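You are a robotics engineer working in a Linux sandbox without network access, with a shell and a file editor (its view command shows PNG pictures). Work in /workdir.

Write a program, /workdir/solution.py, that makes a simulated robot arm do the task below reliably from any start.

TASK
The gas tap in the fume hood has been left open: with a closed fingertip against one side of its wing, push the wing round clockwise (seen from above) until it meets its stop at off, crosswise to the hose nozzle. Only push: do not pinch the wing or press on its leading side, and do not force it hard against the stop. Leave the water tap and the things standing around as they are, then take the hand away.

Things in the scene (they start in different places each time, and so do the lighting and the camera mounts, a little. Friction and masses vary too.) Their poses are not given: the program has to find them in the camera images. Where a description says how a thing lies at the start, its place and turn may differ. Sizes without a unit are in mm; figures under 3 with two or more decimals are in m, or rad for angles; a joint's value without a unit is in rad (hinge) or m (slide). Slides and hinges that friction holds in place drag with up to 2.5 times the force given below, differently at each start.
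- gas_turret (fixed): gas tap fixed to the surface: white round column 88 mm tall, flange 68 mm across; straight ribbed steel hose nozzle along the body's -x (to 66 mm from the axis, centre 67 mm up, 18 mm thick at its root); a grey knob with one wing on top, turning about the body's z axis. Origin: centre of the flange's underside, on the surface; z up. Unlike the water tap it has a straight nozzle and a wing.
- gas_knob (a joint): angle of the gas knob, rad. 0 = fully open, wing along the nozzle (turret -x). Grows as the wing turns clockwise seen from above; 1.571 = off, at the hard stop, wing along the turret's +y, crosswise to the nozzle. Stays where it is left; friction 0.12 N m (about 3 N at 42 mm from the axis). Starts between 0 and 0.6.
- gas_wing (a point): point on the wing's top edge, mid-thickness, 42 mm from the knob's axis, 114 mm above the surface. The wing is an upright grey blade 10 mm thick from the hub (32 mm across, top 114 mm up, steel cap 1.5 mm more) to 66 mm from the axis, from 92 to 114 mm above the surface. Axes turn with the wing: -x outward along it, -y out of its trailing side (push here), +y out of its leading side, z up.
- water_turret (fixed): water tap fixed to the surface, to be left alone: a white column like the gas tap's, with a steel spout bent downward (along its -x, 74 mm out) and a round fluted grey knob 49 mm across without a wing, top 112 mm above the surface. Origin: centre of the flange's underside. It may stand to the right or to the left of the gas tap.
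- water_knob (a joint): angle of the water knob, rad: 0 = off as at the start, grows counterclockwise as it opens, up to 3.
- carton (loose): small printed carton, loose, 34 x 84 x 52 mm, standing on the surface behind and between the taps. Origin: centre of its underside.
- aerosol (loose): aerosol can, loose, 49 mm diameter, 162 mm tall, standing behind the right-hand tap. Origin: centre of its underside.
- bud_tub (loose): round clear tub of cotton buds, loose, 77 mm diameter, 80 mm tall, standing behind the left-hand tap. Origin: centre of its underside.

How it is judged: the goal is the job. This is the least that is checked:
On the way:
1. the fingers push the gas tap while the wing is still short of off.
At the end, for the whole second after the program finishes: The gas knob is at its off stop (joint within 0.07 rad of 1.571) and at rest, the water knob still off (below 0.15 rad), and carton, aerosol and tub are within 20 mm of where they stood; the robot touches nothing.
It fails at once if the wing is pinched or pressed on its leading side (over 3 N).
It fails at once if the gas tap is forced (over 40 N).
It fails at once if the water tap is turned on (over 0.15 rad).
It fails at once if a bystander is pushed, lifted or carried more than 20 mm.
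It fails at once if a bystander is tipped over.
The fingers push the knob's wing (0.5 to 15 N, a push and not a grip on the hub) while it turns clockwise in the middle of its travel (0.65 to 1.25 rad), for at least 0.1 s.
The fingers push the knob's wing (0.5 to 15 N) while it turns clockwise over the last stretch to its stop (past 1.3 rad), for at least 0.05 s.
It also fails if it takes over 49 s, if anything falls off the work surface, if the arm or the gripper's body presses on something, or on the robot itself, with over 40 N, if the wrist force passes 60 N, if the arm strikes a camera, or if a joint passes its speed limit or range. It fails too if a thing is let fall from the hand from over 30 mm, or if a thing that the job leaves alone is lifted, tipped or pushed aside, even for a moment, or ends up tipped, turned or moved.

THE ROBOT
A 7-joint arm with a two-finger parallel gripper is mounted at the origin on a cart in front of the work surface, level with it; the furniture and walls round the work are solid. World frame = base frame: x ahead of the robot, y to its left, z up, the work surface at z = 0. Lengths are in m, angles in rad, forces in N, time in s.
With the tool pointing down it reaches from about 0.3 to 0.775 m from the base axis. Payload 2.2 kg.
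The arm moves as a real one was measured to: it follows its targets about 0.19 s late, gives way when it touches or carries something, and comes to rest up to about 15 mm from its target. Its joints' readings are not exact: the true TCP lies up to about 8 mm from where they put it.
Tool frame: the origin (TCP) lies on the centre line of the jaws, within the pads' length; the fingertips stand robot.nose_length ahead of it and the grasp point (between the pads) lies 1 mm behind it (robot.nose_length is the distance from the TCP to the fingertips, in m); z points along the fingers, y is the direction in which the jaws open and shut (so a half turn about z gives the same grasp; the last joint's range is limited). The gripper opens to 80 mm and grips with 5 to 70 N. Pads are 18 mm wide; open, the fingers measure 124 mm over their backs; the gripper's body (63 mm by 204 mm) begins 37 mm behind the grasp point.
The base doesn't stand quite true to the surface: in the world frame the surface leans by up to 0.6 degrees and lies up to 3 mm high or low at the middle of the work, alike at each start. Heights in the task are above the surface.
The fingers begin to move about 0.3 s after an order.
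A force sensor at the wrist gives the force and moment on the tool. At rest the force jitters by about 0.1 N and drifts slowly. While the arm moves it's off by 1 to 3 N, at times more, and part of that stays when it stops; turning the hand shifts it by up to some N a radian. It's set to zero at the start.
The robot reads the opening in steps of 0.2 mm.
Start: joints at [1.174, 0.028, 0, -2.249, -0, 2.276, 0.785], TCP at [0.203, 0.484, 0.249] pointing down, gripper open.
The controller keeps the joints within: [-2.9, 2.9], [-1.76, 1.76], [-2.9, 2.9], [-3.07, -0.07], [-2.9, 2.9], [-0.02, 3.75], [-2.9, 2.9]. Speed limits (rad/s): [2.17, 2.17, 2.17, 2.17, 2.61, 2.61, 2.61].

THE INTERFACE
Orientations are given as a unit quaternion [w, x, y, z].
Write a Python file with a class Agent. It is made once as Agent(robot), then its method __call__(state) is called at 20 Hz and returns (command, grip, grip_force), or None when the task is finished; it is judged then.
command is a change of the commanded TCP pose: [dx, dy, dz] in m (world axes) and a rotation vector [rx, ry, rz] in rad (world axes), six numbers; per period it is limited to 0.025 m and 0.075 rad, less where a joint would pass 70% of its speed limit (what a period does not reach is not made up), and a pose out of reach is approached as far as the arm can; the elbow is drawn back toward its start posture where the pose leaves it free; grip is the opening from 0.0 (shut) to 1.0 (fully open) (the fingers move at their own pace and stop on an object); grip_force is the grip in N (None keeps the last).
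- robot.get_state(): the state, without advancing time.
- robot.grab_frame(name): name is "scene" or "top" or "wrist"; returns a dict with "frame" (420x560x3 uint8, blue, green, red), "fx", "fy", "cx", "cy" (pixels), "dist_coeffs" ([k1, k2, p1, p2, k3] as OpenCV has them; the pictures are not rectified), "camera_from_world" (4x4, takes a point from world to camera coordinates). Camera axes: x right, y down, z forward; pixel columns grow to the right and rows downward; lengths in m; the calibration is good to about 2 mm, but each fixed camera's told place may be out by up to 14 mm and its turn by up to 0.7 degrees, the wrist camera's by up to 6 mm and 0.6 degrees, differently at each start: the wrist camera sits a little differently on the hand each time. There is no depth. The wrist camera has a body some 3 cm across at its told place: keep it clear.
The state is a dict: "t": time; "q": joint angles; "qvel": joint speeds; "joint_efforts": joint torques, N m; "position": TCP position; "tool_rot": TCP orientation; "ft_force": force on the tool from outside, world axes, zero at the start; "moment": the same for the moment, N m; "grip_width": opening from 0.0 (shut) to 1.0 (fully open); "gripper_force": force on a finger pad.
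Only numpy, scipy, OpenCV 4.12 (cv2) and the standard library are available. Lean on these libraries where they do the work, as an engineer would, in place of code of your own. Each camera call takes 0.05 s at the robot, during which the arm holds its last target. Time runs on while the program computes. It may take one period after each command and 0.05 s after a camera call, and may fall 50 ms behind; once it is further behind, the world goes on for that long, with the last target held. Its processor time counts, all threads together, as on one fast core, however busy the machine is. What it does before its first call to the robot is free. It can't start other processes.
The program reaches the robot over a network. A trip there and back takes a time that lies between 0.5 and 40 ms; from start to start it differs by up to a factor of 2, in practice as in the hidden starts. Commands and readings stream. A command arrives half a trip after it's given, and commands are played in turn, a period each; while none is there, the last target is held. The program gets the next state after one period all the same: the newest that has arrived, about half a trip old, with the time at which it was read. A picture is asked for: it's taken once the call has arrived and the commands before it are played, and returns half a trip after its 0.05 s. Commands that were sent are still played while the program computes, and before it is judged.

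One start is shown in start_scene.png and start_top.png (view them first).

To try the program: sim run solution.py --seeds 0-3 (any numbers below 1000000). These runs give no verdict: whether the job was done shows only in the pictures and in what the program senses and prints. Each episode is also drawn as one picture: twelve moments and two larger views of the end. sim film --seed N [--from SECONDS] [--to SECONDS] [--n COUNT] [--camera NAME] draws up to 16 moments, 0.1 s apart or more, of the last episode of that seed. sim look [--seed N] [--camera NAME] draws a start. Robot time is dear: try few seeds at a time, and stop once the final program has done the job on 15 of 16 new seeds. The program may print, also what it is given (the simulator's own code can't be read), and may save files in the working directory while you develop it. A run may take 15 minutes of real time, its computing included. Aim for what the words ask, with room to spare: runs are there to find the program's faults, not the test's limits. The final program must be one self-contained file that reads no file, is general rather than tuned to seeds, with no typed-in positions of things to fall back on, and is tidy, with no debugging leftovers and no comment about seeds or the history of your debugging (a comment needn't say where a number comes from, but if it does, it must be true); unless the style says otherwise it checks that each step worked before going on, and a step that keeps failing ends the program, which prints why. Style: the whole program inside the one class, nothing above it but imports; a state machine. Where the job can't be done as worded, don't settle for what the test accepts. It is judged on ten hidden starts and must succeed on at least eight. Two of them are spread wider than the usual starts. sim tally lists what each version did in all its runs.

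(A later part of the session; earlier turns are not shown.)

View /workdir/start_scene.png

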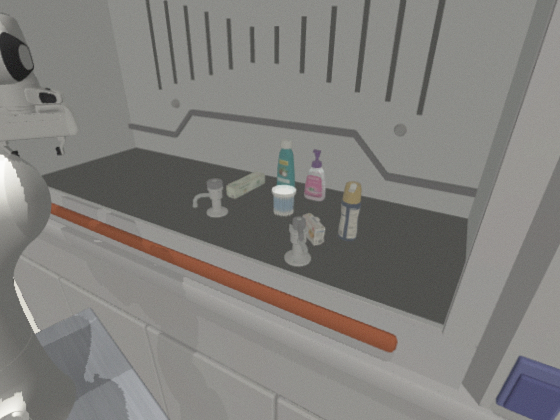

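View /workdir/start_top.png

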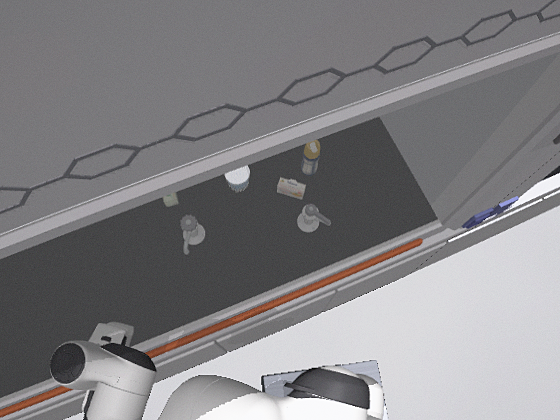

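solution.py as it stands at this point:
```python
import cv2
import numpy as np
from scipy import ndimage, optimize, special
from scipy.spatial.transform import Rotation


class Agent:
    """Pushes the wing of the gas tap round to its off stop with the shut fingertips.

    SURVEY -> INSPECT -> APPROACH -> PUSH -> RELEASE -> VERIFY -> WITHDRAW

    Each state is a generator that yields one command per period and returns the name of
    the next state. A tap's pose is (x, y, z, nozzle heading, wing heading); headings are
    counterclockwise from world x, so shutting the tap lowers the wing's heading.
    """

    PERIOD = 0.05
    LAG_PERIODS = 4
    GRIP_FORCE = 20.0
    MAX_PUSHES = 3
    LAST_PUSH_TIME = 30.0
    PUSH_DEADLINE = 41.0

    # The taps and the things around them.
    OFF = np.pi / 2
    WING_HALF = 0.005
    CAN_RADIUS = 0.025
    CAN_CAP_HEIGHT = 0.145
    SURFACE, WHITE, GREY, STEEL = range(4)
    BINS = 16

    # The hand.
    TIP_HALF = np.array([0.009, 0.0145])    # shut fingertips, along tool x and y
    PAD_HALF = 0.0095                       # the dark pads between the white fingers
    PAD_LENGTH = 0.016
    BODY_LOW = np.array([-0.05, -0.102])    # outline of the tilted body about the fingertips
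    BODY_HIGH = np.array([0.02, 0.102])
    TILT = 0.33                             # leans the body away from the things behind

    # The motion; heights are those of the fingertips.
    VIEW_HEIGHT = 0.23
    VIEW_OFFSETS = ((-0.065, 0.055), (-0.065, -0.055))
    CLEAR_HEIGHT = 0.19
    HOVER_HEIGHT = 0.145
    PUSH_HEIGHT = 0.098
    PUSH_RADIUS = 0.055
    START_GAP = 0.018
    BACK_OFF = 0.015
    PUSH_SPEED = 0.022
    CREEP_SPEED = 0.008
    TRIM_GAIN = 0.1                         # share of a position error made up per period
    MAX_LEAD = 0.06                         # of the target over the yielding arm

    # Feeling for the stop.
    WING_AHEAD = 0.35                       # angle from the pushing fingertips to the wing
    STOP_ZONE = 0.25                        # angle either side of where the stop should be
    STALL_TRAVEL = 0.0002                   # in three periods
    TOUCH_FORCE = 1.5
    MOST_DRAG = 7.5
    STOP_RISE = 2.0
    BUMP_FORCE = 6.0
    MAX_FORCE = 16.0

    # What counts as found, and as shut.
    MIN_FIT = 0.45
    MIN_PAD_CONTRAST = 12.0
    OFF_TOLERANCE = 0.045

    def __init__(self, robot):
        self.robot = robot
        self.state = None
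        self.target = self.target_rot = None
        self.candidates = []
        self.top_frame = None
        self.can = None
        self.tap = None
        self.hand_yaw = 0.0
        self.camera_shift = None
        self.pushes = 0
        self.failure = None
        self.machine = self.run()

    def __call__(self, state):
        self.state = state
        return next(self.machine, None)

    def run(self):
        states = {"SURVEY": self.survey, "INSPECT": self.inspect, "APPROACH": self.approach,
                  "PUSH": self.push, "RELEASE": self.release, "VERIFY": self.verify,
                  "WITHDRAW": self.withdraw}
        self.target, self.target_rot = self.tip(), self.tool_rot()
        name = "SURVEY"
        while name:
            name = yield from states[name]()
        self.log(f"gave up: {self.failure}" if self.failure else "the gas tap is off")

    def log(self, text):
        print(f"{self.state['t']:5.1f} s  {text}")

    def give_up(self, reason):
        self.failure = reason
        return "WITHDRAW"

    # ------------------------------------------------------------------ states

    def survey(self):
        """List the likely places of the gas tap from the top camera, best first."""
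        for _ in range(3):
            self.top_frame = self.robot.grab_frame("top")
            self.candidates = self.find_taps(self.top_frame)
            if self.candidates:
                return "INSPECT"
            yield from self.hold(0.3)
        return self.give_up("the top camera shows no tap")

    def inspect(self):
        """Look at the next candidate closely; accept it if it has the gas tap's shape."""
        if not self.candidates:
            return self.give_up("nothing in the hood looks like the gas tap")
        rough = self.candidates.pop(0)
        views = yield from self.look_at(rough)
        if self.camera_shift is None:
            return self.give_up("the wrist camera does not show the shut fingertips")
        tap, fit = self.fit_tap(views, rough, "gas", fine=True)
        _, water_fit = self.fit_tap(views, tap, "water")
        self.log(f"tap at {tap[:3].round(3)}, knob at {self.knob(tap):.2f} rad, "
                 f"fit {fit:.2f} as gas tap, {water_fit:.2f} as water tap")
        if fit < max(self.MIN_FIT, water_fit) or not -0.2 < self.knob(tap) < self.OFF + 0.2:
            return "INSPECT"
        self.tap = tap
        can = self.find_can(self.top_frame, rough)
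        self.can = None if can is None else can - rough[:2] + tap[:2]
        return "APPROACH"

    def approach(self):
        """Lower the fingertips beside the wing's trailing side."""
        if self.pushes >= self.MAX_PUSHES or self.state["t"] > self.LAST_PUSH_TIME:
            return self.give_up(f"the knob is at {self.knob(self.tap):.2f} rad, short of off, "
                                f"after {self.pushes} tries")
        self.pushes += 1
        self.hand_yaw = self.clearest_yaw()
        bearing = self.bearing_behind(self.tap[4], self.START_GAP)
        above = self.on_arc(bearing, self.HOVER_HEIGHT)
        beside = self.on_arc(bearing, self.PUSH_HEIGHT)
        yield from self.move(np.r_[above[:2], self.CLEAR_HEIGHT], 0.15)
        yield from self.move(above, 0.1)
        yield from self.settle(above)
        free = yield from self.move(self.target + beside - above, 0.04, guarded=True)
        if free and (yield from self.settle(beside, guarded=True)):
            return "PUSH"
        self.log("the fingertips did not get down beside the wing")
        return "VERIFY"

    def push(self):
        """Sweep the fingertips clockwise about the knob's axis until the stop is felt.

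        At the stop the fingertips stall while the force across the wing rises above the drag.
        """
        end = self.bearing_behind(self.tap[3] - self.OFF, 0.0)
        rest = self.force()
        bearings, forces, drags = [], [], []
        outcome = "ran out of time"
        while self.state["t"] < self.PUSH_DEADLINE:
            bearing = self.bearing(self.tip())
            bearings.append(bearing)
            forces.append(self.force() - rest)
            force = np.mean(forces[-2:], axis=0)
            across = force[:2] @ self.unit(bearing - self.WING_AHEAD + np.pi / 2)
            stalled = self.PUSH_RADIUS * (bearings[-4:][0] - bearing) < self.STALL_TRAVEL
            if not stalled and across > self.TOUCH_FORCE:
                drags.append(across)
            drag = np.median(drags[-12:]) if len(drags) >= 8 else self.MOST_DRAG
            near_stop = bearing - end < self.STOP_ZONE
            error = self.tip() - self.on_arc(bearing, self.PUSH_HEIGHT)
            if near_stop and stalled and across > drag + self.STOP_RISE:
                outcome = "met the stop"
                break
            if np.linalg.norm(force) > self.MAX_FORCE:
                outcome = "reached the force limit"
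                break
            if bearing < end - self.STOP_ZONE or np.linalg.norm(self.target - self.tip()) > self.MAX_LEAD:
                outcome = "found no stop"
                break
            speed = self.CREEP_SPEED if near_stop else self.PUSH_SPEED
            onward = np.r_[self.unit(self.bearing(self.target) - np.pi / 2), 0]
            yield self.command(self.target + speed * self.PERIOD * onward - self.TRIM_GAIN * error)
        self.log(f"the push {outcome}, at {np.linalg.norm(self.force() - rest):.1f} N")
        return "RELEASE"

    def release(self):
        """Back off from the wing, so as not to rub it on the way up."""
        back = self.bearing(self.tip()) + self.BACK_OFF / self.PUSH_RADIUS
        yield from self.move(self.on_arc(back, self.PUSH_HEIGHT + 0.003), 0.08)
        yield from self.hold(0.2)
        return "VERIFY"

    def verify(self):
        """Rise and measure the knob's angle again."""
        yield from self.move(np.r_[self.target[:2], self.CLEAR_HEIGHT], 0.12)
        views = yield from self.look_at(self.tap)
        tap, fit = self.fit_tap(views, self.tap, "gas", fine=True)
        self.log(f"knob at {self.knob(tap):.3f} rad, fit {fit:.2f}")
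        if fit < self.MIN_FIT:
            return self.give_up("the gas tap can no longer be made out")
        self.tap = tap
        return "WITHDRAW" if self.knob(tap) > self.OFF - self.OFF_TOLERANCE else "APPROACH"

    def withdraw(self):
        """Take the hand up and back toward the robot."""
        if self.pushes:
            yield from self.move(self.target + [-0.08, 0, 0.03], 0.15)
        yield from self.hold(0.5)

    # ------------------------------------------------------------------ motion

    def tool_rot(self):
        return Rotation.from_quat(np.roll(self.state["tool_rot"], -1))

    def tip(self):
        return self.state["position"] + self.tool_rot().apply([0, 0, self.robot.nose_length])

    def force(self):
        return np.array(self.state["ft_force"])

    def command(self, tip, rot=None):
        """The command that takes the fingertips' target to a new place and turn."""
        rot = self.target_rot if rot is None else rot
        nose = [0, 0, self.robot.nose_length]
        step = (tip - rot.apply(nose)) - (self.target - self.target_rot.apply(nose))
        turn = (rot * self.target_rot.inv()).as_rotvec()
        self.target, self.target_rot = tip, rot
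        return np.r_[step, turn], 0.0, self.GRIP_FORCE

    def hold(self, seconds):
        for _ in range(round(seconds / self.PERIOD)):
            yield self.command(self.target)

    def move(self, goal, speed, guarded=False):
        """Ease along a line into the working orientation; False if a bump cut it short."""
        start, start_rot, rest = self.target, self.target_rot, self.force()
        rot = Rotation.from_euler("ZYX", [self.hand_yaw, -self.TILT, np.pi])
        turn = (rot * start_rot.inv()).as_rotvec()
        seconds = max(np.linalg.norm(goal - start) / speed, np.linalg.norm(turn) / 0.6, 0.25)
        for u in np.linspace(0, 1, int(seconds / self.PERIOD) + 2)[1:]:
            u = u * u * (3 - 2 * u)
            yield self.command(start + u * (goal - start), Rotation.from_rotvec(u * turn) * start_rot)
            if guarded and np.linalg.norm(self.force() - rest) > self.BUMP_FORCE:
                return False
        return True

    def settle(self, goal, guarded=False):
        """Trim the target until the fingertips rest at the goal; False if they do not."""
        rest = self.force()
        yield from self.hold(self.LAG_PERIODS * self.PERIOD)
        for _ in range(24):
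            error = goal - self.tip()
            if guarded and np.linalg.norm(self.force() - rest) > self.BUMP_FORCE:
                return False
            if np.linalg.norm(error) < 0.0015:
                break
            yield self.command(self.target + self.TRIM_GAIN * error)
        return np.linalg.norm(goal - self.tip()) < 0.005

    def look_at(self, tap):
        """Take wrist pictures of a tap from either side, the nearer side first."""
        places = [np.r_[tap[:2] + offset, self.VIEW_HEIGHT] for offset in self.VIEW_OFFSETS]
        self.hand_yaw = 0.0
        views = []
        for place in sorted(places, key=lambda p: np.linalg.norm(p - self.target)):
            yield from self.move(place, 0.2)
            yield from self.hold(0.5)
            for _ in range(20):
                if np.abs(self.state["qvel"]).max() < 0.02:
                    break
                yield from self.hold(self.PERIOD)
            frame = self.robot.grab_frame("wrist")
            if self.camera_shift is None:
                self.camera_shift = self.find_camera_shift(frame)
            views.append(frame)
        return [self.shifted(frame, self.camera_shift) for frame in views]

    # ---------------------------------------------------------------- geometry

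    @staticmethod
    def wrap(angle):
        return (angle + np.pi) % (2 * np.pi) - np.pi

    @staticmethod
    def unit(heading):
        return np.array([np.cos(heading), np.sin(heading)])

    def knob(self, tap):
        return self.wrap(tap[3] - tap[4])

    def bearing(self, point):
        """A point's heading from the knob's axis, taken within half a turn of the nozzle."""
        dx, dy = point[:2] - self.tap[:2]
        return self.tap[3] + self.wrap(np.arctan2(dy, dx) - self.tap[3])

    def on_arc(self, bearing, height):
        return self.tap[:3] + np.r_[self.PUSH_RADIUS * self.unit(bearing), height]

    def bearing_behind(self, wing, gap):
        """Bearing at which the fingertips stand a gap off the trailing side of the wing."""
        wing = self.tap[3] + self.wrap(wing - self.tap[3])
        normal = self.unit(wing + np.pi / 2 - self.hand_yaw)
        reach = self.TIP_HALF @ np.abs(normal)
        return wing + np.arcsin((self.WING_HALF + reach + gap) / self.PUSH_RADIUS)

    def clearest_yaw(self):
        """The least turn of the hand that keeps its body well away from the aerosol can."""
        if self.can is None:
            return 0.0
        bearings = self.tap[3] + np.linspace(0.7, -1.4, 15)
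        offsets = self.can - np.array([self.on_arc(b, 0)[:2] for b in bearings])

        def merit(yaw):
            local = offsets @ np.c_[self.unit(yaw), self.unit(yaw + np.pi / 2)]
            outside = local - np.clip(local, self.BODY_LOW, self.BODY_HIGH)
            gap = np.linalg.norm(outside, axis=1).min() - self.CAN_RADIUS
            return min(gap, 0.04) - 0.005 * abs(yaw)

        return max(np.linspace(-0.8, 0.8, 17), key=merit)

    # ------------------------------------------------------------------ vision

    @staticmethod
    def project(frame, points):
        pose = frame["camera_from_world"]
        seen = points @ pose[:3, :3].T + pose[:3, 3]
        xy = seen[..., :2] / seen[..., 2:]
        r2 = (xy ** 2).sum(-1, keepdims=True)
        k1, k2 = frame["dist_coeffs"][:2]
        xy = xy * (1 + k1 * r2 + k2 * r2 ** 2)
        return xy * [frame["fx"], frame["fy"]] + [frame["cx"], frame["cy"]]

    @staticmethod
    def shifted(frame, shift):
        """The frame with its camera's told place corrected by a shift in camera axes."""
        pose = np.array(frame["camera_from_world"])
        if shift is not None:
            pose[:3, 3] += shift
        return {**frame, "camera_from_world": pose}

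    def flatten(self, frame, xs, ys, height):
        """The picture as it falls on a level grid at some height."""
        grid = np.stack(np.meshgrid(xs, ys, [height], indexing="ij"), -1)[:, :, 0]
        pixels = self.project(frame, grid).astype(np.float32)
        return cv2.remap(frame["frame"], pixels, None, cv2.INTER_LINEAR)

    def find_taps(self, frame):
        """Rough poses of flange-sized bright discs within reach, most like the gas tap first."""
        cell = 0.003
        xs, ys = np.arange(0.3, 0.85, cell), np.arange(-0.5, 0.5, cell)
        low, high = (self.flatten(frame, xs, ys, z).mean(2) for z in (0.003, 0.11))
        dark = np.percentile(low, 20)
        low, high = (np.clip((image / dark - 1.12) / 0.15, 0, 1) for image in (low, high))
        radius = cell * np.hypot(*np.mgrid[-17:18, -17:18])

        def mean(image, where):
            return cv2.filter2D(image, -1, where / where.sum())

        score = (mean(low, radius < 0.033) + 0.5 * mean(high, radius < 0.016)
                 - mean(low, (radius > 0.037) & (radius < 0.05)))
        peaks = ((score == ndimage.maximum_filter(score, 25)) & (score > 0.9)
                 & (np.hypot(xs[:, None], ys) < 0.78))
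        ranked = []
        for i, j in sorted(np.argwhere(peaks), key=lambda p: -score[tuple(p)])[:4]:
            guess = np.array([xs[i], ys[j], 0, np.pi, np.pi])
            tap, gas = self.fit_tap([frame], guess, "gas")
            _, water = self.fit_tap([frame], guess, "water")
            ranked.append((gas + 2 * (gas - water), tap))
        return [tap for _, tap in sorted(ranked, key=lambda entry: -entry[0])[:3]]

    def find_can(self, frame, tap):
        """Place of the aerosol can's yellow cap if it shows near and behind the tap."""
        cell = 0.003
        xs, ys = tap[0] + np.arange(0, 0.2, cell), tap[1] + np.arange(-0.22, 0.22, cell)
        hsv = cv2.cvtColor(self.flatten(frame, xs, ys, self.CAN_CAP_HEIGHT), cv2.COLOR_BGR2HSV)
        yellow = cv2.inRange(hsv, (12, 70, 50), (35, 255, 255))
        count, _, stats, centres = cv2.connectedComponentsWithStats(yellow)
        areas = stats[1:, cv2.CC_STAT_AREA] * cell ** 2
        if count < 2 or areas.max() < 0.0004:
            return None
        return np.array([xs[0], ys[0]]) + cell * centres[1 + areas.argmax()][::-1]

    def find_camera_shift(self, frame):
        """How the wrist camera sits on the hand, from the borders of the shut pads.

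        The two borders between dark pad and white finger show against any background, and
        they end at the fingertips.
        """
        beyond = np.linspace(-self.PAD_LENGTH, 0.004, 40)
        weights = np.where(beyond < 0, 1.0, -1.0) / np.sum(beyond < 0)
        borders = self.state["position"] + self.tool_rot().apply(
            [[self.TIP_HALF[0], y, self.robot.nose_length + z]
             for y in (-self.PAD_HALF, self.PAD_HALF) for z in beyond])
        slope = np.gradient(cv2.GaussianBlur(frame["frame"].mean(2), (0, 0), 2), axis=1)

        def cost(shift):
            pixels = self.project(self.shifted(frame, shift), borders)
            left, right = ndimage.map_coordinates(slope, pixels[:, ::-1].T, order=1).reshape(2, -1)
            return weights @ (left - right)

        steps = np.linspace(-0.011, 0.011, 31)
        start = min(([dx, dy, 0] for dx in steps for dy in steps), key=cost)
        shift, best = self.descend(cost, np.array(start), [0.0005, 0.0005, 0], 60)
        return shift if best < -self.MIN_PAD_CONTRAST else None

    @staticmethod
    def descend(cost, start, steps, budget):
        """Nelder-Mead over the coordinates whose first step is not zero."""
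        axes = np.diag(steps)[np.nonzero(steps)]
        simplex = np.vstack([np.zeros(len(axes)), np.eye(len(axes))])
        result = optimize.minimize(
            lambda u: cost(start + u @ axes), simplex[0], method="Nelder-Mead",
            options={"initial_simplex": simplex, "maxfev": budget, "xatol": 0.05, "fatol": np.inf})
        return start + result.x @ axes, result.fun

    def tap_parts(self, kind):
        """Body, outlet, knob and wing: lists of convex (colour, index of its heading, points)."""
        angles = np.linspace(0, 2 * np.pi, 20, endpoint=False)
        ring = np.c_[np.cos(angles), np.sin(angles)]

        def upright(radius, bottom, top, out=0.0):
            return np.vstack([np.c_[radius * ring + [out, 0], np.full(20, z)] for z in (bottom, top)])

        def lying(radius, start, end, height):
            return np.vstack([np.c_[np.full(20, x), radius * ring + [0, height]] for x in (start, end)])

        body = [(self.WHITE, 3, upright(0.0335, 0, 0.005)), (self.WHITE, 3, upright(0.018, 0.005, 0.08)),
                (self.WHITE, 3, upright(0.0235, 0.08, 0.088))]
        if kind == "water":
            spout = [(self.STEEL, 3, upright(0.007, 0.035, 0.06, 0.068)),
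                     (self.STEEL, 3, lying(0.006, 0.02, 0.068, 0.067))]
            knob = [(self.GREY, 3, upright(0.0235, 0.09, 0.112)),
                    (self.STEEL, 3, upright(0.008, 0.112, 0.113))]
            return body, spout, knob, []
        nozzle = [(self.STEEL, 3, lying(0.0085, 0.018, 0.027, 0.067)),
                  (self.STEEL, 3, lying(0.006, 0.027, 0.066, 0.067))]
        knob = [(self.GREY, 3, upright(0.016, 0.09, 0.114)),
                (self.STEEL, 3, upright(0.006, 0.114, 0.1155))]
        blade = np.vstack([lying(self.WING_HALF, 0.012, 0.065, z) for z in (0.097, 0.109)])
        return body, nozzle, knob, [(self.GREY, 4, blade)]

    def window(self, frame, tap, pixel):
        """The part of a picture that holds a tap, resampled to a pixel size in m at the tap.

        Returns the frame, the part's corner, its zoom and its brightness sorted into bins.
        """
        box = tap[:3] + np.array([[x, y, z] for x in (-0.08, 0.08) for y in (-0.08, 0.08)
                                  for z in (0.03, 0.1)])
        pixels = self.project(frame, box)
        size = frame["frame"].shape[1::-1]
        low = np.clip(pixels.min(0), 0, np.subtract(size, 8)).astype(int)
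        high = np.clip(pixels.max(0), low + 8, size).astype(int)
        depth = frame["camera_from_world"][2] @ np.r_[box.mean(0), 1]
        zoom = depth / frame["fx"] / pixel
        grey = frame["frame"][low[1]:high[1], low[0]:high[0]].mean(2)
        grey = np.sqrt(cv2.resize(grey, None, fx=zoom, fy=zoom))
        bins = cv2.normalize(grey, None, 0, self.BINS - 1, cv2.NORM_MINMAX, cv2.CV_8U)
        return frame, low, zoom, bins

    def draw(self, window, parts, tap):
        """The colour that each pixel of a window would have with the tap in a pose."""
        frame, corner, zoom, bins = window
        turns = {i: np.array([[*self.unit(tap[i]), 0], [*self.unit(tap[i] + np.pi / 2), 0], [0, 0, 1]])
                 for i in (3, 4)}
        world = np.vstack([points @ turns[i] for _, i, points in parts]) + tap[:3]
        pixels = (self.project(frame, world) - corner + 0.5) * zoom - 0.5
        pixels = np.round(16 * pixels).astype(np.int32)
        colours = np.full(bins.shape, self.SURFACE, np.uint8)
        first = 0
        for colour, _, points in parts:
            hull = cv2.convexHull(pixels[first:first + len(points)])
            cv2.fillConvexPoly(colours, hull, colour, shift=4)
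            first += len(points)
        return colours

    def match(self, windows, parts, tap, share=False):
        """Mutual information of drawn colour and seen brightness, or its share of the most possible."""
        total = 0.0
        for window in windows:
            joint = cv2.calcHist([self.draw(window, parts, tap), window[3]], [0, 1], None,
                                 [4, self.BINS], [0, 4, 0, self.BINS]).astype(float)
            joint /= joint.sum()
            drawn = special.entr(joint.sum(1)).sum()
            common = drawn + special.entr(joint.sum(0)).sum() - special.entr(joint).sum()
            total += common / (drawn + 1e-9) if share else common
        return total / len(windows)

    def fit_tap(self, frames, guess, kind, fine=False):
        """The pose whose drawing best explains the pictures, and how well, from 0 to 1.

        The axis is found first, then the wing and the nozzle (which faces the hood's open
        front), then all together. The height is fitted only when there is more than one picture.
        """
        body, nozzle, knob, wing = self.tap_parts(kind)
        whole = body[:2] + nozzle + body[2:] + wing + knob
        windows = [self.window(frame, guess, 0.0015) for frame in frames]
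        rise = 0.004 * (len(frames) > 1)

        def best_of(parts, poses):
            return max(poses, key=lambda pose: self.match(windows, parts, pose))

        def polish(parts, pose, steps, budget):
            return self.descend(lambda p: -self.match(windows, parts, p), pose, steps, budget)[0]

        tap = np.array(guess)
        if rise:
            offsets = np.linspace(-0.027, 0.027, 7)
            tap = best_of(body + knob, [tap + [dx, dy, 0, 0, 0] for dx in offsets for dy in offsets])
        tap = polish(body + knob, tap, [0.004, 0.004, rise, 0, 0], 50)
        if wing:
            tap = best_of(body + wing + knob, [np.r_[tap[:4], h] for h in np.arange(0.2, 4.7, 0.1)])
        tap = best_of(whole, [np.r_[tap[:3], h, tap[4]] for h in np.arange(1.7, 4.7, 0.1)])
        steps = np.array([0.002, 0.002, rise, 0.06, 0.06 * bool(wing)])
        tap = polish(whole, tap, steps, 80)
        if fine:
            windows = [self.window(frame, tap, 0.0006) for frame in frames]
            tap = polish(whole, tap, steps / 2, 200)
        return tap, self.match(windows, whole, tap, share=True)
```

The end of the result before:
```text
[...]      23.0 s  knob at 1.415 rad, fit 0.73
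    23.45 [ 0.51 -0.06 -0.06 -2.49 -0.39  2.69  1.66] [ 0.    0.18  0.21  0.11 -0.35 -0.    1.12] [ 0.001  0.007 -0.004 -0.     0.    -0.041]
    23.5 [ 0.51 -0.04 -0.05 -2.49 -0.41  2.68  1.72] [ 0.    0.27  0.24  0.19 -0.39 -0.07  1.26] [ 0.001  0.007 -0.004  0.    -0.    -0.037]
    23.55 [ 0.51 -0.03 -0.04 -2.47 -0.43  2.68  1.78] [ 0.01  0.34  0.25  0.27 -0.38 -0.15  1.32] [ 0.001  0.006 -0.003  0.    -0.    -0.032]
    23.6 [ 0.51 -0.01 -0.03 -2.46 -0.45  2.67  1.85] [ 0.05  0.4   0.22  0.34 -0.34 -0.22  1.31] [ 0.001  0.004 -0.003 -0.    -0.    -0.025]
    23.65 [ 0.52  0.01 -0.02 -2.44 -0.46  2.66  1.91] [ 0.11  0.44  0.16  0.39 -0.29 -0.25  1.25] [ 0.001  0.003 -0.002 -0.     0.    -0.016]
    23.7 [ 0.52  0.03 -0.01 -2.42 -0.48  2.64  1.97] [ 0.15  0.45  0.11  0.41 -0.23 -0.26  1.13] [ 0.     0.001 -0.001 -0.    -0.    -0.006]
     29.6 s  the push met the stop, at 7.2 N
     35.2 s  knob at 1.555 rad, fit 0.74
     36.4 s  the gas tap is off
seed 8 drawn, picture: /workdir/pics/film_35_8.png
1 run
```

```bash
cd /workdir; python3 - <<'E'
s=open('solution.py').read()
s=s.replace('np.linalg.norm(turn) / 0.6,','np.linalg.norm(turn) / self.TURN_SPEED,').replace('    PUSH_SPEED = 0.022\n','    TURN_SPEED = 0.35\n    PUSH_SPEED = 0.022\n')
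s=s.replace('np.linspace(-0.8, 0.8, 17)','np.linspace(-0.6, 0.6, 13)')
s=s.replace('''    SURFACE, WHITE, GREY, STEEL = range(4)
    BINS = 16
''','''    SURFACE, WHITE, GREY, STEEL = range(4)  # colours in a drawing of a tap
    BINS = 16                               # brightness levels told apart in a picture
''')
open('solution.py','w').write(s)
E
sim run solution.py --seeds 100-107 > a.txt; grep -v -e printed -e drawn a.txt | sed 's/(forces.*limit)//'
```

```text
seed 100: ran (23.97 s, 0.17 s of it while the program computed)
  peaks : {'wrist_N': 10.32, 'joint_speed': 0.32}
      7.3 s  tap at [0.63  0.096 0.004], knob at 0.11 rad, fit 0.58 as gas tap, 0.45 as water tap
     17.8 s  the push met the stop, at 9.4 N
     21.5 s  knob at 1.587 rad, fit 0.62
     22.6 s  the gas tap is off
seed 101: ran (22.94 s, 0.23 s of it while the program computed)
  peaks : {'wrist_N': 5.67, 'joint_speed': 0.3}
      7.3 s  tap at [ 0.64  -0.133  0.003], knob at 0.14 rad, fit 0.78 as gas tap, 0.61 as water tap
     17.1 s  the push met the stop, at 5.8 N
     20.4 s  knob at 1.573 rad, fit 0.76
     21.6 s  the gas tap is off
seed 102: ran (25.03 s, 0.18 s of it while the program computed)
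  peaks : {'wrist_N': 9.72, 'joint_speed': 0.29}
      7.3 s  tap at [ 0.664  0.144 -0.001], knob at 0.16 rad, fit 0.66 as gas tap, 0.54 as water tap
     18.9 s  the push met the stop, at 9.1 N
     22.6 s  knob at 1.574 rad, fit 0.68
     23.7 s  the gas tap is off
seed 103: ran (25.4 s, 0.24 s of it while the program computed)
  peaks : {'wrist_N': 7.54, 'joint_speed': 0.35}
      7.4 s  tap at [ 0.539 -0.137  0.   ], knob at 0.27 rad, fit 0.81 as gas tap, 0.62 as water tap
     18.6 s  the push met the stop, at 7.1 N
     22.9 s  knob at 1.554 rad, fit 0.76
     24.1 s  the gas tap is off
seed 104: ran (24.56 s, 0.29 s of it while the program computed)
  peaks : {'wrist_N': 9.14, 'joint_speed': 0.33}
      7.4 s  tap at [0.526 0.201 0.008], knob at 0.47 rad, fit 0.82 as gas tap, 0.63 as water tap
     16.6 s  the push met the stop, at 9.2 N
     22.0 s  knob at 1.567 rad, fit 0.80
     23.2 s  the gas tap is off
seed 105: ran (24.24 s, 0.23 s of it while the program computed)
  peaks : {'wrist_N': 6.71, 'joint_speed': 0.29}
      7.3 s  tap at [0.618 0.195 0.005], knob at 0.17 rad, fit 0.77 as gas tap, 0.58 as water tap
     17.2 s  the push met the stop, at 6.2 N
     21.7 s  knob at 1.581 rad, fit 0.75
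     22.9 s  the gas tap is off
seed 106: ran (23.27 s, 0.17 s of it while the program computed)
  peaks : {'wrist_N': 5.47, 'joint_speed': 0.29}
      7.3 s  tap at [ 0.653 -0.139  0.004], knob at 0.04 rad, fit 0.77 as gas tap, 0.61 as water tap
     17.5 s  the push met the stop, at 5.8 N
     20.8 s  knob at 1.564 rad, fit 0.71
     22.0 s  the gas tap is off
seed 107: ran (23.4 s, 0.26 s of it while the program computed)
  peaks : {'wrist_N': 5.14, 'joint_speed': 0.31}
      7.3 s  tap at [0.604 0.102 0.001], knob at 0.48 rad, fit 0.57 as gas tap, 0.43 as water tap
     16.5 s  the push met the stop, at 5.2 N
     20.9 s  knob at 1.579 rad, fit 0.56
     22.1 s  the gas tap is off
8 run
```

```bash
cd /workdir; sim run solution.py --seeds 108-115 > b.txt; grep -v -e printed -e drawn b.txt | sed 's/(forces.*limit)//'
cat > m6.py <<'E'
import cv2,glob,numpy as np
for k,rng in enumerate((range(100,108),range(108,116))):
    O=[]
    for s in rng:
        im=cv2.imread(glob.glob(f'pics/film_*_{s}.png')[-1])
        a=cv2.resize(im[65:155,95:215],(280,210),interpolation=cv2.INTER_CUBIC); b=cv2.resize(im[515:605,995:1115],(280,210),interpolation=cv2.INTER_CUBIC)
        w=cv2.resize(im[675:,:600],(280,210)); o=np.hstack([a,b,w]); o=(255*(o/255)**.7).astype('u1'); cv2.putText(o,str(s),(5,20),0,.7,(0,255,0),2); O.append(o)
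    cv2.imwrite(f'pics/E{k}.png',np.vstack([np.hstack(O[i:i+2]) for i in range(0,8,2)]))
E
python3 m6.py; sim tally solution.py
```

View /workdir/pics/E0.png

View /workdir/pics/E1.png

```text
seed 108: ran (24.19 s, 0.25 s of it while the program computed)
  peaks : {'wrist_N': 8.82, 'joint_speed': 0.28}
      7.3 s  tap at [0.551 0.282 0.004], knob at 0.36 rad, fit 0.78 as gas tap, 0.63 as water tap
     17.2 s  the push met the stop, at 8.9 N
     21.6 s  knob at 1.561 rad, fit 0.76
     22.9 s  the gas tap is off
seed 109: ran (22.3 s, 0.25 s of it while the program computed)
  peaks : {'wrist_N': 9.24, 'joint_speed': 0.26}
      7.4 s  tap at [ 0.65  -0.171  0.006], knob at 0.59 rad, fit 0.66 as gas tap, 0.53 as water tap
     16.1 s  the push met the stop, at 7.5 N
     19.8 s  knob at 1.577 rad, fit 0.66
     21.0 s  the gas tap is off
seed 110: ran (22.81 s, 0.28 s of it while the program computed)
  peaks : {'wrist_N': 9.0, 'joint_speed': 0.32}
      7.4 s  tap at [ 0.636 -0.117  0.005], knob at 0.26 rad, fit 0.75 as gas tap, 0.58 as water tap
     17.0 s  the push met the stop, at 8.7 N
     20.3 s  knob at 1.576 rad, fit 0.71
     21.5 s  the gas tap is off
seed 111: ran (25.52 s, 0.33 s of it while the program computed)
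  peaks : {'wrist_N': 8.85, 'joint_speed': 0.32}
      7.4 s  tap at [0.613 0.093 0.004], knob at 0.12 rad, fit 0.70 as gas tap, 0.48 as water tap
     18.4 s  the push met the stop, at 8.2 N
     22.9 s  knob at 1.580 rad, fit 0.67
     24.2 s  the gas tap is off
seed 112: ran (23.93 s, 0.19 s of it while the program computed)
  peaks : {'wrist_N': 6.33, 'joint_speed': 0.31}
      7.3 s  tap at [0.545 0.219 0.007], knob at 0.42 rad, fit 0.81 as gas tap, 0.66 as water tap
     16.1 s  the push met the stop, at 5.6 N
     21.4 s  knob at 1.584 rad, fit 0.81
     22.6 s  the gas tap is off
seed 113: ran (23.14 s, 0.27 s of it while the program computed)
  peaks : {'wrist_N': 5.88, 'joint_speed': 0.32}
      7.3 s  tap at [0.599 0.087 0.004], knob at 0.42 rad, fit 0.53 as gas tap, 0.43 as water tap
     16.2 s  the push met the stop, at 5.3 N
     20.6 s  knob at 1.583 rad, fit 0.49
     21.8 s  the gas tap is off
seed 114: ran (23.89 s, 0.2 s of it while the program computed)
  peaks : {'wrist_N': 9.74, 'joint_speed': 0.3}
      7.3 s  tap at [ 0.634 -0.132 -0.001], knob at 0.07 rad, fit 0.73 as gas tap, 0.54 as water tap
     18.0 s  the push met the stop, at 10.0 N
     21.4 s  knob at 1.554 rad, fit 0.73
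     22.6 s  the gas tap is off
seed 115: ran (24.52 s, 0.22 s of it while the program computed)
  peaks : {'wrist_N': 6.71, 'joint_speed': 0.26}
      7.4 s  tap at [ 0.634 -0.189 -0.002], knob at 0.27 rad, fit 0.81 as gas tap, 0.62 as water tap
     17.7 s  the push met the stop, at 6.3 N
     22.0 s  knob at 1.560 rad, fit 0.77
     23.2 s  the gas tap is off
8 run
version 1, grab.py: 8 runs, on seeds 0-7; peak wrist force 0 N, highest fall 0 mm, largest shift of a thing to be left alone 0 mm
version 2, explore.py: 5 runs, on seeds 0-3,7; peak wrist force 0 N, highest fall 0 mm, largest shift of a thing to be left alone 0 mm
version 3, explore.py: 5 runs, on seeds 0-3,7; peak wrist force 2 N, highest fall 0 mm, largest shift of a thing to be left alone 0 mm
version 4, dbg.py: 2 runs, on seeds 1-2; peak wrist force 14 N, highest fall 0 mm, largest shift of a thing to be left alone 0 mm
version 5, dbg.py: 6 runs, on seeds 1-6; peak wrist force 17 N, highest fall 0 mm, largest shift of a thing to be left alone 0 mm
version 6, dbg.py: 6 runs, on seeds 3,8-12; peak wrist force 14 N, highest fall 0 mm, largest shift of a thing to be left alone 0 mm
version 7, fault.py: 2 runs, on seeds 3,8; peak wrist force 11 N, highest fall 0 mm, largest shift of a thing to be left alone 0 mm
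version 8, fault.py: 1 runs, on seeds 8; peak wrist force 7 N, highest fall 0 mm, largest shift of a thing to be left alone 0 mm
version 9, solution.py as it stands: 16 runs, on seeds 100-115; peak wrist force 10 N, highest fall 0 mm, largest shift of a thing to be left alone 0 mm
```

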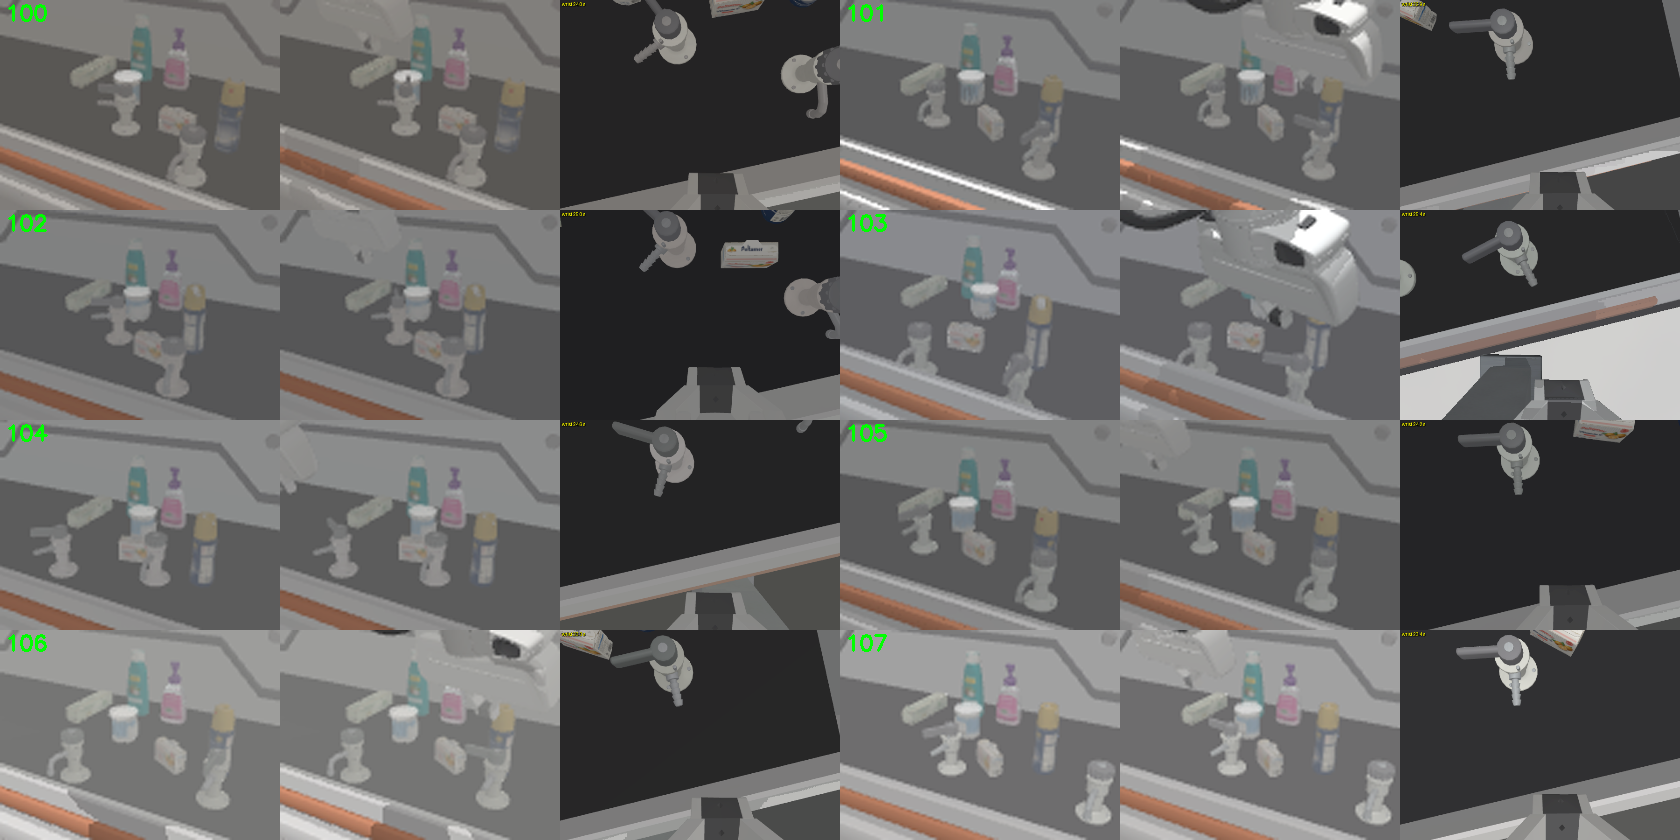

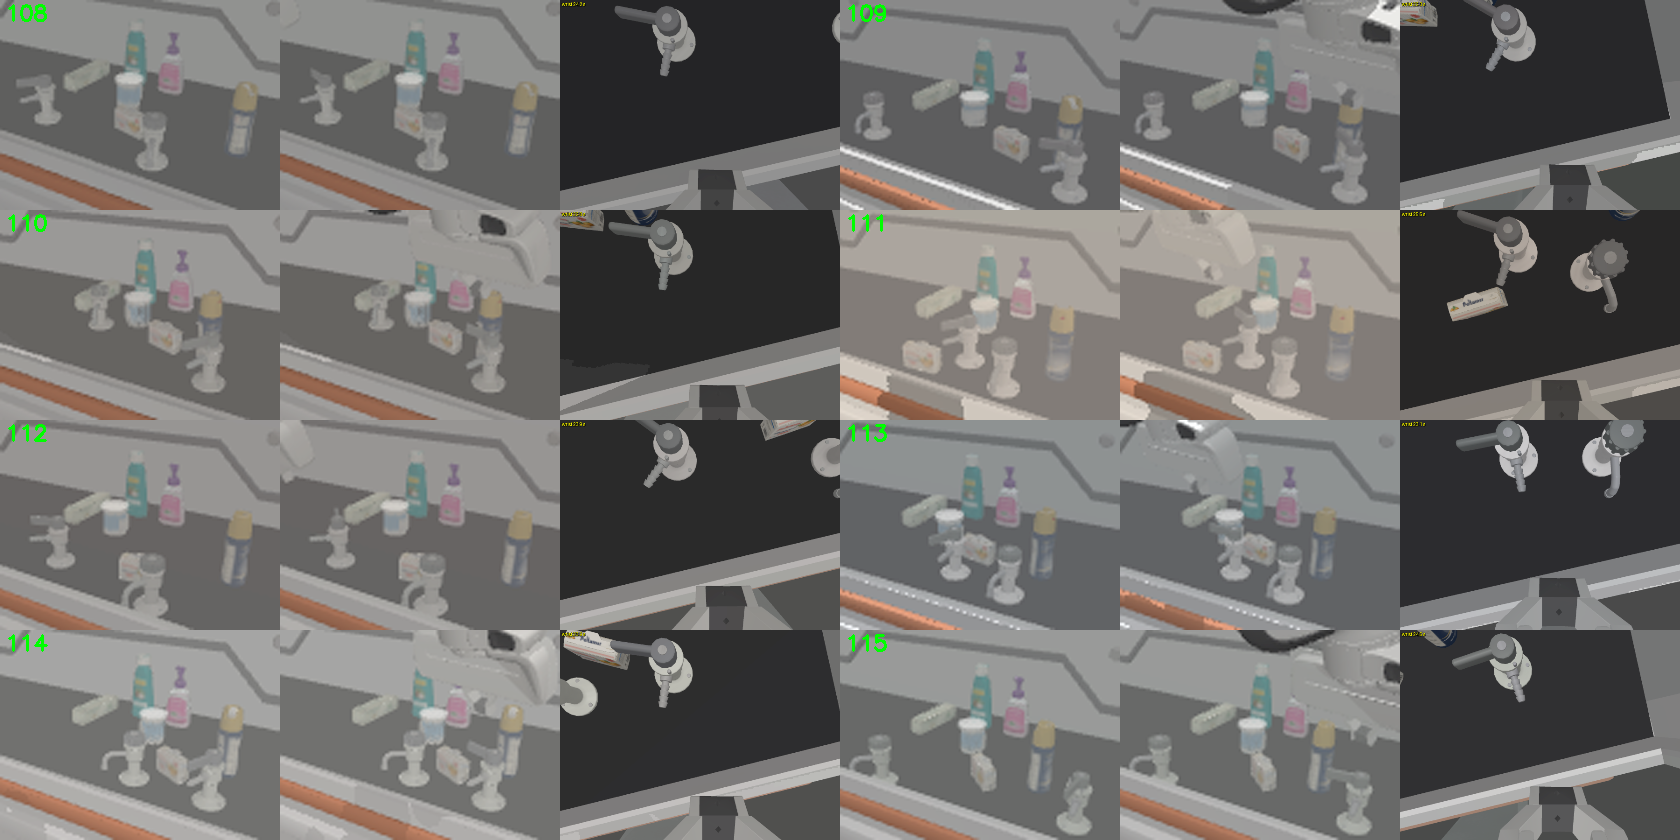

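```bash
cd /workdir; python3 - <<'E'
s=open('solution.py').read()
s=s.replace('    MIN_FIT = 0.45\n','    MIN_FIT = 0.3                           # bright things beside the tap lower a true fit\n    MAX_BASE_HEIGHT = 0.025\n')
s=s.replace('''        if fit < max(self.MIN_FIT, water_fit) or not -0.2 < self.knob(tap) < self.OFF + 0.2:
''','''        plausible = abs(tap[2]) < self.MAX_BASE_HEIGHT and -0.2 < self.knob(tap) < self.OFF + 0.2
        if fit < max(self.MIN_FIT, water_fit) or not plausible:
''')
open('solution.py','w').write(s)
E
sim run solution.py --seeds 200-207 > a.txt; grep -v -e printed -e drawn a.txt | sed 's/(forces.*limit)//'
```

```text
seed 200: ran (26.44 s, 0.34 s of it while the program computed)
  peaks : {'wrist_N': 12.53, 'joint_speed': 0.35}
      7.3 s  tap at [0.508 0.2   0.004], knob at 0.22 rad, fit 0.81 as gas tap, 0.66 as water tap
     18.4 s  the push met the stop, at 12.8 N
     23.9 s  knob at 1.583 rad, fit 0.79
     25.1 s  the gas tap is off
seed 201: ran (24.43 s, 0.28 s of it while the program computed)
  peaks : {'wrist_N': 8.68, 'joint_speed': 0.35}
      7.3 s  tap at [0.489 0.221 0.006], knob at 0.56 rad, fit 0.74 as gas tap, 0.56 as water tap
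     16.6 s  the push met the stop, at 8.0 N
     21.9 s  knob at 1.573 rad, fit 0.73
     23.1 s  the gas tap is off
seed 202: ran (24.09 s, 0.35 s of it while the program computed)
  peaks : {'wrist_N': 9.27, 'joint_speed': 0.41}
      7.3 s  tap at [ 0.484  0.135 -0.001], knob at 0.54 rad, fit 0.75 as gas tap, 0.59 as water tap
     16.2 s  the push met the stop, at 8.0 N
     21.6 s  knob at 1.565 rad, fit 0.70
     22.8 s  the gas tap is off
seed 203: ran (24.52 s, 0.27 s of it while the program computed)
  peaks : {'wrist_N': 8.85, 'joint_speed': 0.38}
      7.3 s  tap at [0.476 0.188 0.   ], knob at 0.52 rad, fit 0.78 as gas tap, 0.67 as water tap
     16.6 s  the push met the stop, at 8.0 N
     22.0 s  knob at 1.584 rad, fit 0.77
     23.2 s  the gas tap is off
seed 204: ran (23.37 s, 0.26 s of it while the program computed)
  peaks : {'wrist_N': 9.53, 'joint_speed': 0.26}
      6.3 s  tap at [0.529 0.337 0.005], knob at 0.44 rad, fit 0.81 as gas tap, 0.61 as water tap
     16.5 s  the push met the stop, at 9.4 N
     20.9 s  knob at 1.579 rad, fit 0.79
     22.1 s  the gas tap is off
seed 205: ran (21.56 s, 0.16 s of it while the program computed)
  peaks : {'wrist_N': 7.29, 'joint_speed': 0.31}
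      7.3 s  tap at [0.708 0.14  0.007], knob at 0.60 rad, fit 0.60 as gas tap, 0.46 as water tap
     15.5 s  the push met the stop, at 7.3 N
     19.1 s  knob at 1.584 rad, fit 0.62
     20.2 s  the gas tap is off
seed 206: ran (22.87 s, 0.17 s of it while the program computed)
  peaks : {'wrist_N': 10.16, 'joint_speed': 0.28}
      7.3 s  tap at [0.699 0.173 0.003], knob at 0.52 rad, fit 0.66 as gas tap, 0.51 as water tap
     16.8 s  the push met the stop, at 9.6 N
     20.4 s  knob at 1.586 rad, fit 0.68
     21.6 s  the gas tap is off
seed 207: ran (23.38 s, 0.19 s of it while the program computed)
  peaks : {'wrist_N': 12.3, 'joint_speed': 0.29}
      7.3 s  tap at [0.663 0.101 0.006], knob at 0.59 rad, fit 0.61 as gas tap, 0.45 as water tap
     17.3 s  the push met the stop, at 11.7 N
     20.9 s  knob at 1.580 rad, fit 0.54
     22.1 s  the gas tap is off
8 run
```

```bash
cd /workdir; sim run solution.py --seeds 208-215 > b.txt; grep -v -e printed -e drawn b.txt | sed 's/(forces.*limit)//'
sed -i 's/(range(100,108),range(108,116))/(range(200,208),range(208,216))/' m6.py; python3 m6.py; python3 -c "
import cv2,numpy as np; cv2.imwrite('pics/E.png',np.vstack([cv2.imread('pics/E0.png'),cv2.imread('pics/E1.png')]))"; sim tally solution.py | tail -2; grep -n -i -e dbg -e seed -e 'open(' solution.py
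```

View /workdir/pics/E.png

```text
seed 208: ran (21.42 s, 0.28 s of it while the program computed)
  peaks : {'wrist_N': 7.36, 'joint_speed': 0.25}
      5.4 s  tap at [0.64  0.325 0.007], knob at 0.08 rad, fit 0.70 as gas tap, 0.44 as water tap
     15.6 s  the push met the stop, at 7.3 N
     18.9 s  knob at 1.581 rad, fit 0.61
     20.1 s  the gas tap is off
seed 209: ran (24.07 s, 0.28 s of it while the program computed)
  peaks : {'wrist_N': 12.55, 'joint_speed': 0.32}
      7.3 s  tap at [ 0.653 -0.054  0.005], knob at 0.21 rad, fit 0.75 as gas tap, 0.58 as water tap
     18.0 s  the push met the stop, at 12.5 N
     21.5 s  knob at 1.568 rad, fit 0.73
     22.8 s  the gas tap is off
seed 210: ran (23.37 s, 0.23 s of it while the program computed)
  peaks : {'wrist_N': 6.18, 'joint_speed': 0.36}
      7.4 s  tap at [ 0.538 -0.014 -0.   ], knob at 0.38 rad, fit 0.62 as gas tap, 0.47 as water tap
     16.6 s  the push met the stop, at 5.9 N
     20.9 s  knob at 1.573 rad, fit 0.60
     22.1 s  the gas tap is off
seed 211: ran (22.81 s, 0.25 s of it while the program computed)
  peaks : {'wrist_N': 8.48, 'joint_speed': 0.3}
      7.3 s  tap at [0.64  0.099 0.003], knob at 0.38 rad, fit 0.63 as gas tap, 0.52 as water tap
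     16.8 s  the push met the stop, at 8.4 N
     20.3 s  knob at 1.574 rad, fit 0.54
     21.5 s  the gas tap is off
seed 212: ran (23.91 s, 0.22 s of it while the program computed)
  peaks : {'wrist_N': 8.18, 'joint_speed': 0.28}
      7.5 s  tap at [ 0.602 -0.217  0.003], knob at 0.46 rad, fit 0.85 as gas tap, 0.69 as water tap
     17.2 s  the push met the stop, at 8.1 N
     21.4 s  knob at 1.574 rad, fit 0.84
     22.6 s  the gas tap is off
seed 213: ran (23.2 s, 0.23 s of it while the program computed)
  peaks : {'wrist_N': 8.29, 'joint_speed': 0.37}
      7.3 s  tap at [ 0.596 -0.103  0.005], knob at 0.02 rad, fit 0.84 as gas tap, 0.64 as water tap
     17.2 s  the push met the stop, at 7.9 N
     20.6 s  knob at 1.581 rad, fit 0.80
     21.9 s  the gas tap is off
seed 214: ran (23.45 s, 0.2 s of it while the program computed)
  peaks : {'wrist_N': 6.47, 'joint_speed': 0.31}
      7.3 s  tap at [0.613 0.101 0.001], knob at 0.43 rad, fit 0.61 as gas tap, 0.50 as water tap
     16.7 s  the push met the stop, at 6.3 N
     20.9 s  knob at 1.565 rad, fit 0.54
     22.1 s  the gas tap is off
seed 215: ran (26.19 s, 0.26 s of it while the program computed)
  peaks : {'wrist_N': 8.89, 'joint_speed': 0.29}
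      7.3 s  tap at [0.539 0.263 0.002], knob at 0.20 rad, fit 0.85 as gas tap, 0.65 as water tap
     18.2 s  the push met the stop, at 8.9 N
     23.6 s  knob at 1.558 rad, fit 0.80
     24.9 s  the gas tap is off
8 run
version 9, solution.py: 16 runs, on seeds 100-115; peak wrist force 10 N, highest fall 0 mm, largest shift of a thing to be left alone 0 mm
version 10, solution.py as it stands: 16 runs, on seeds 200-215; peak wrist force 13 N, highest fall 0 mm, largest shift of a thing to be left alone 0 mm
```

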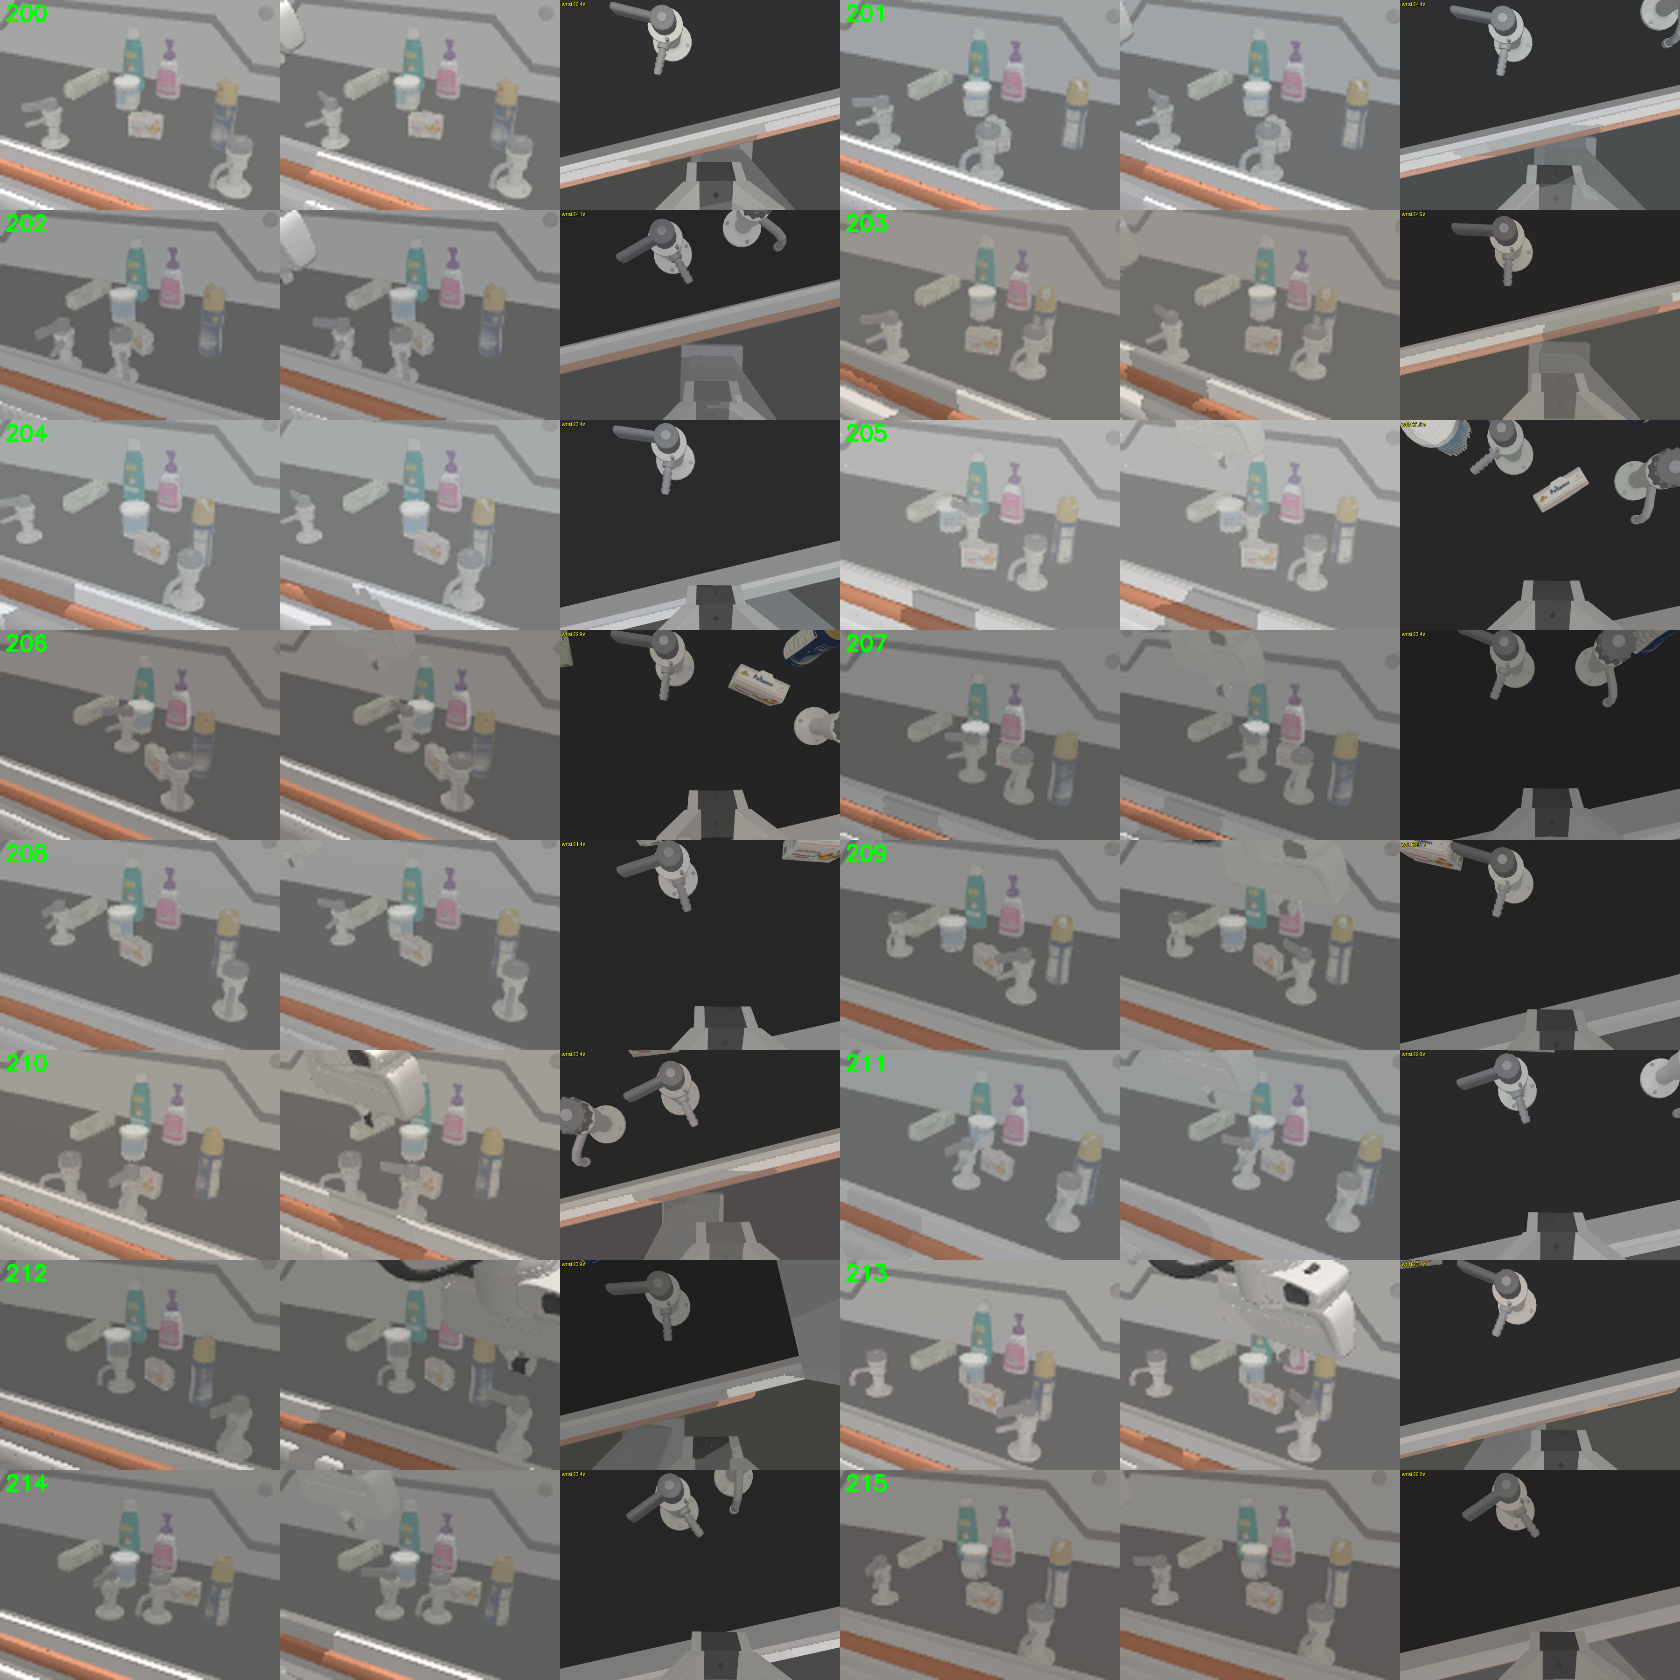

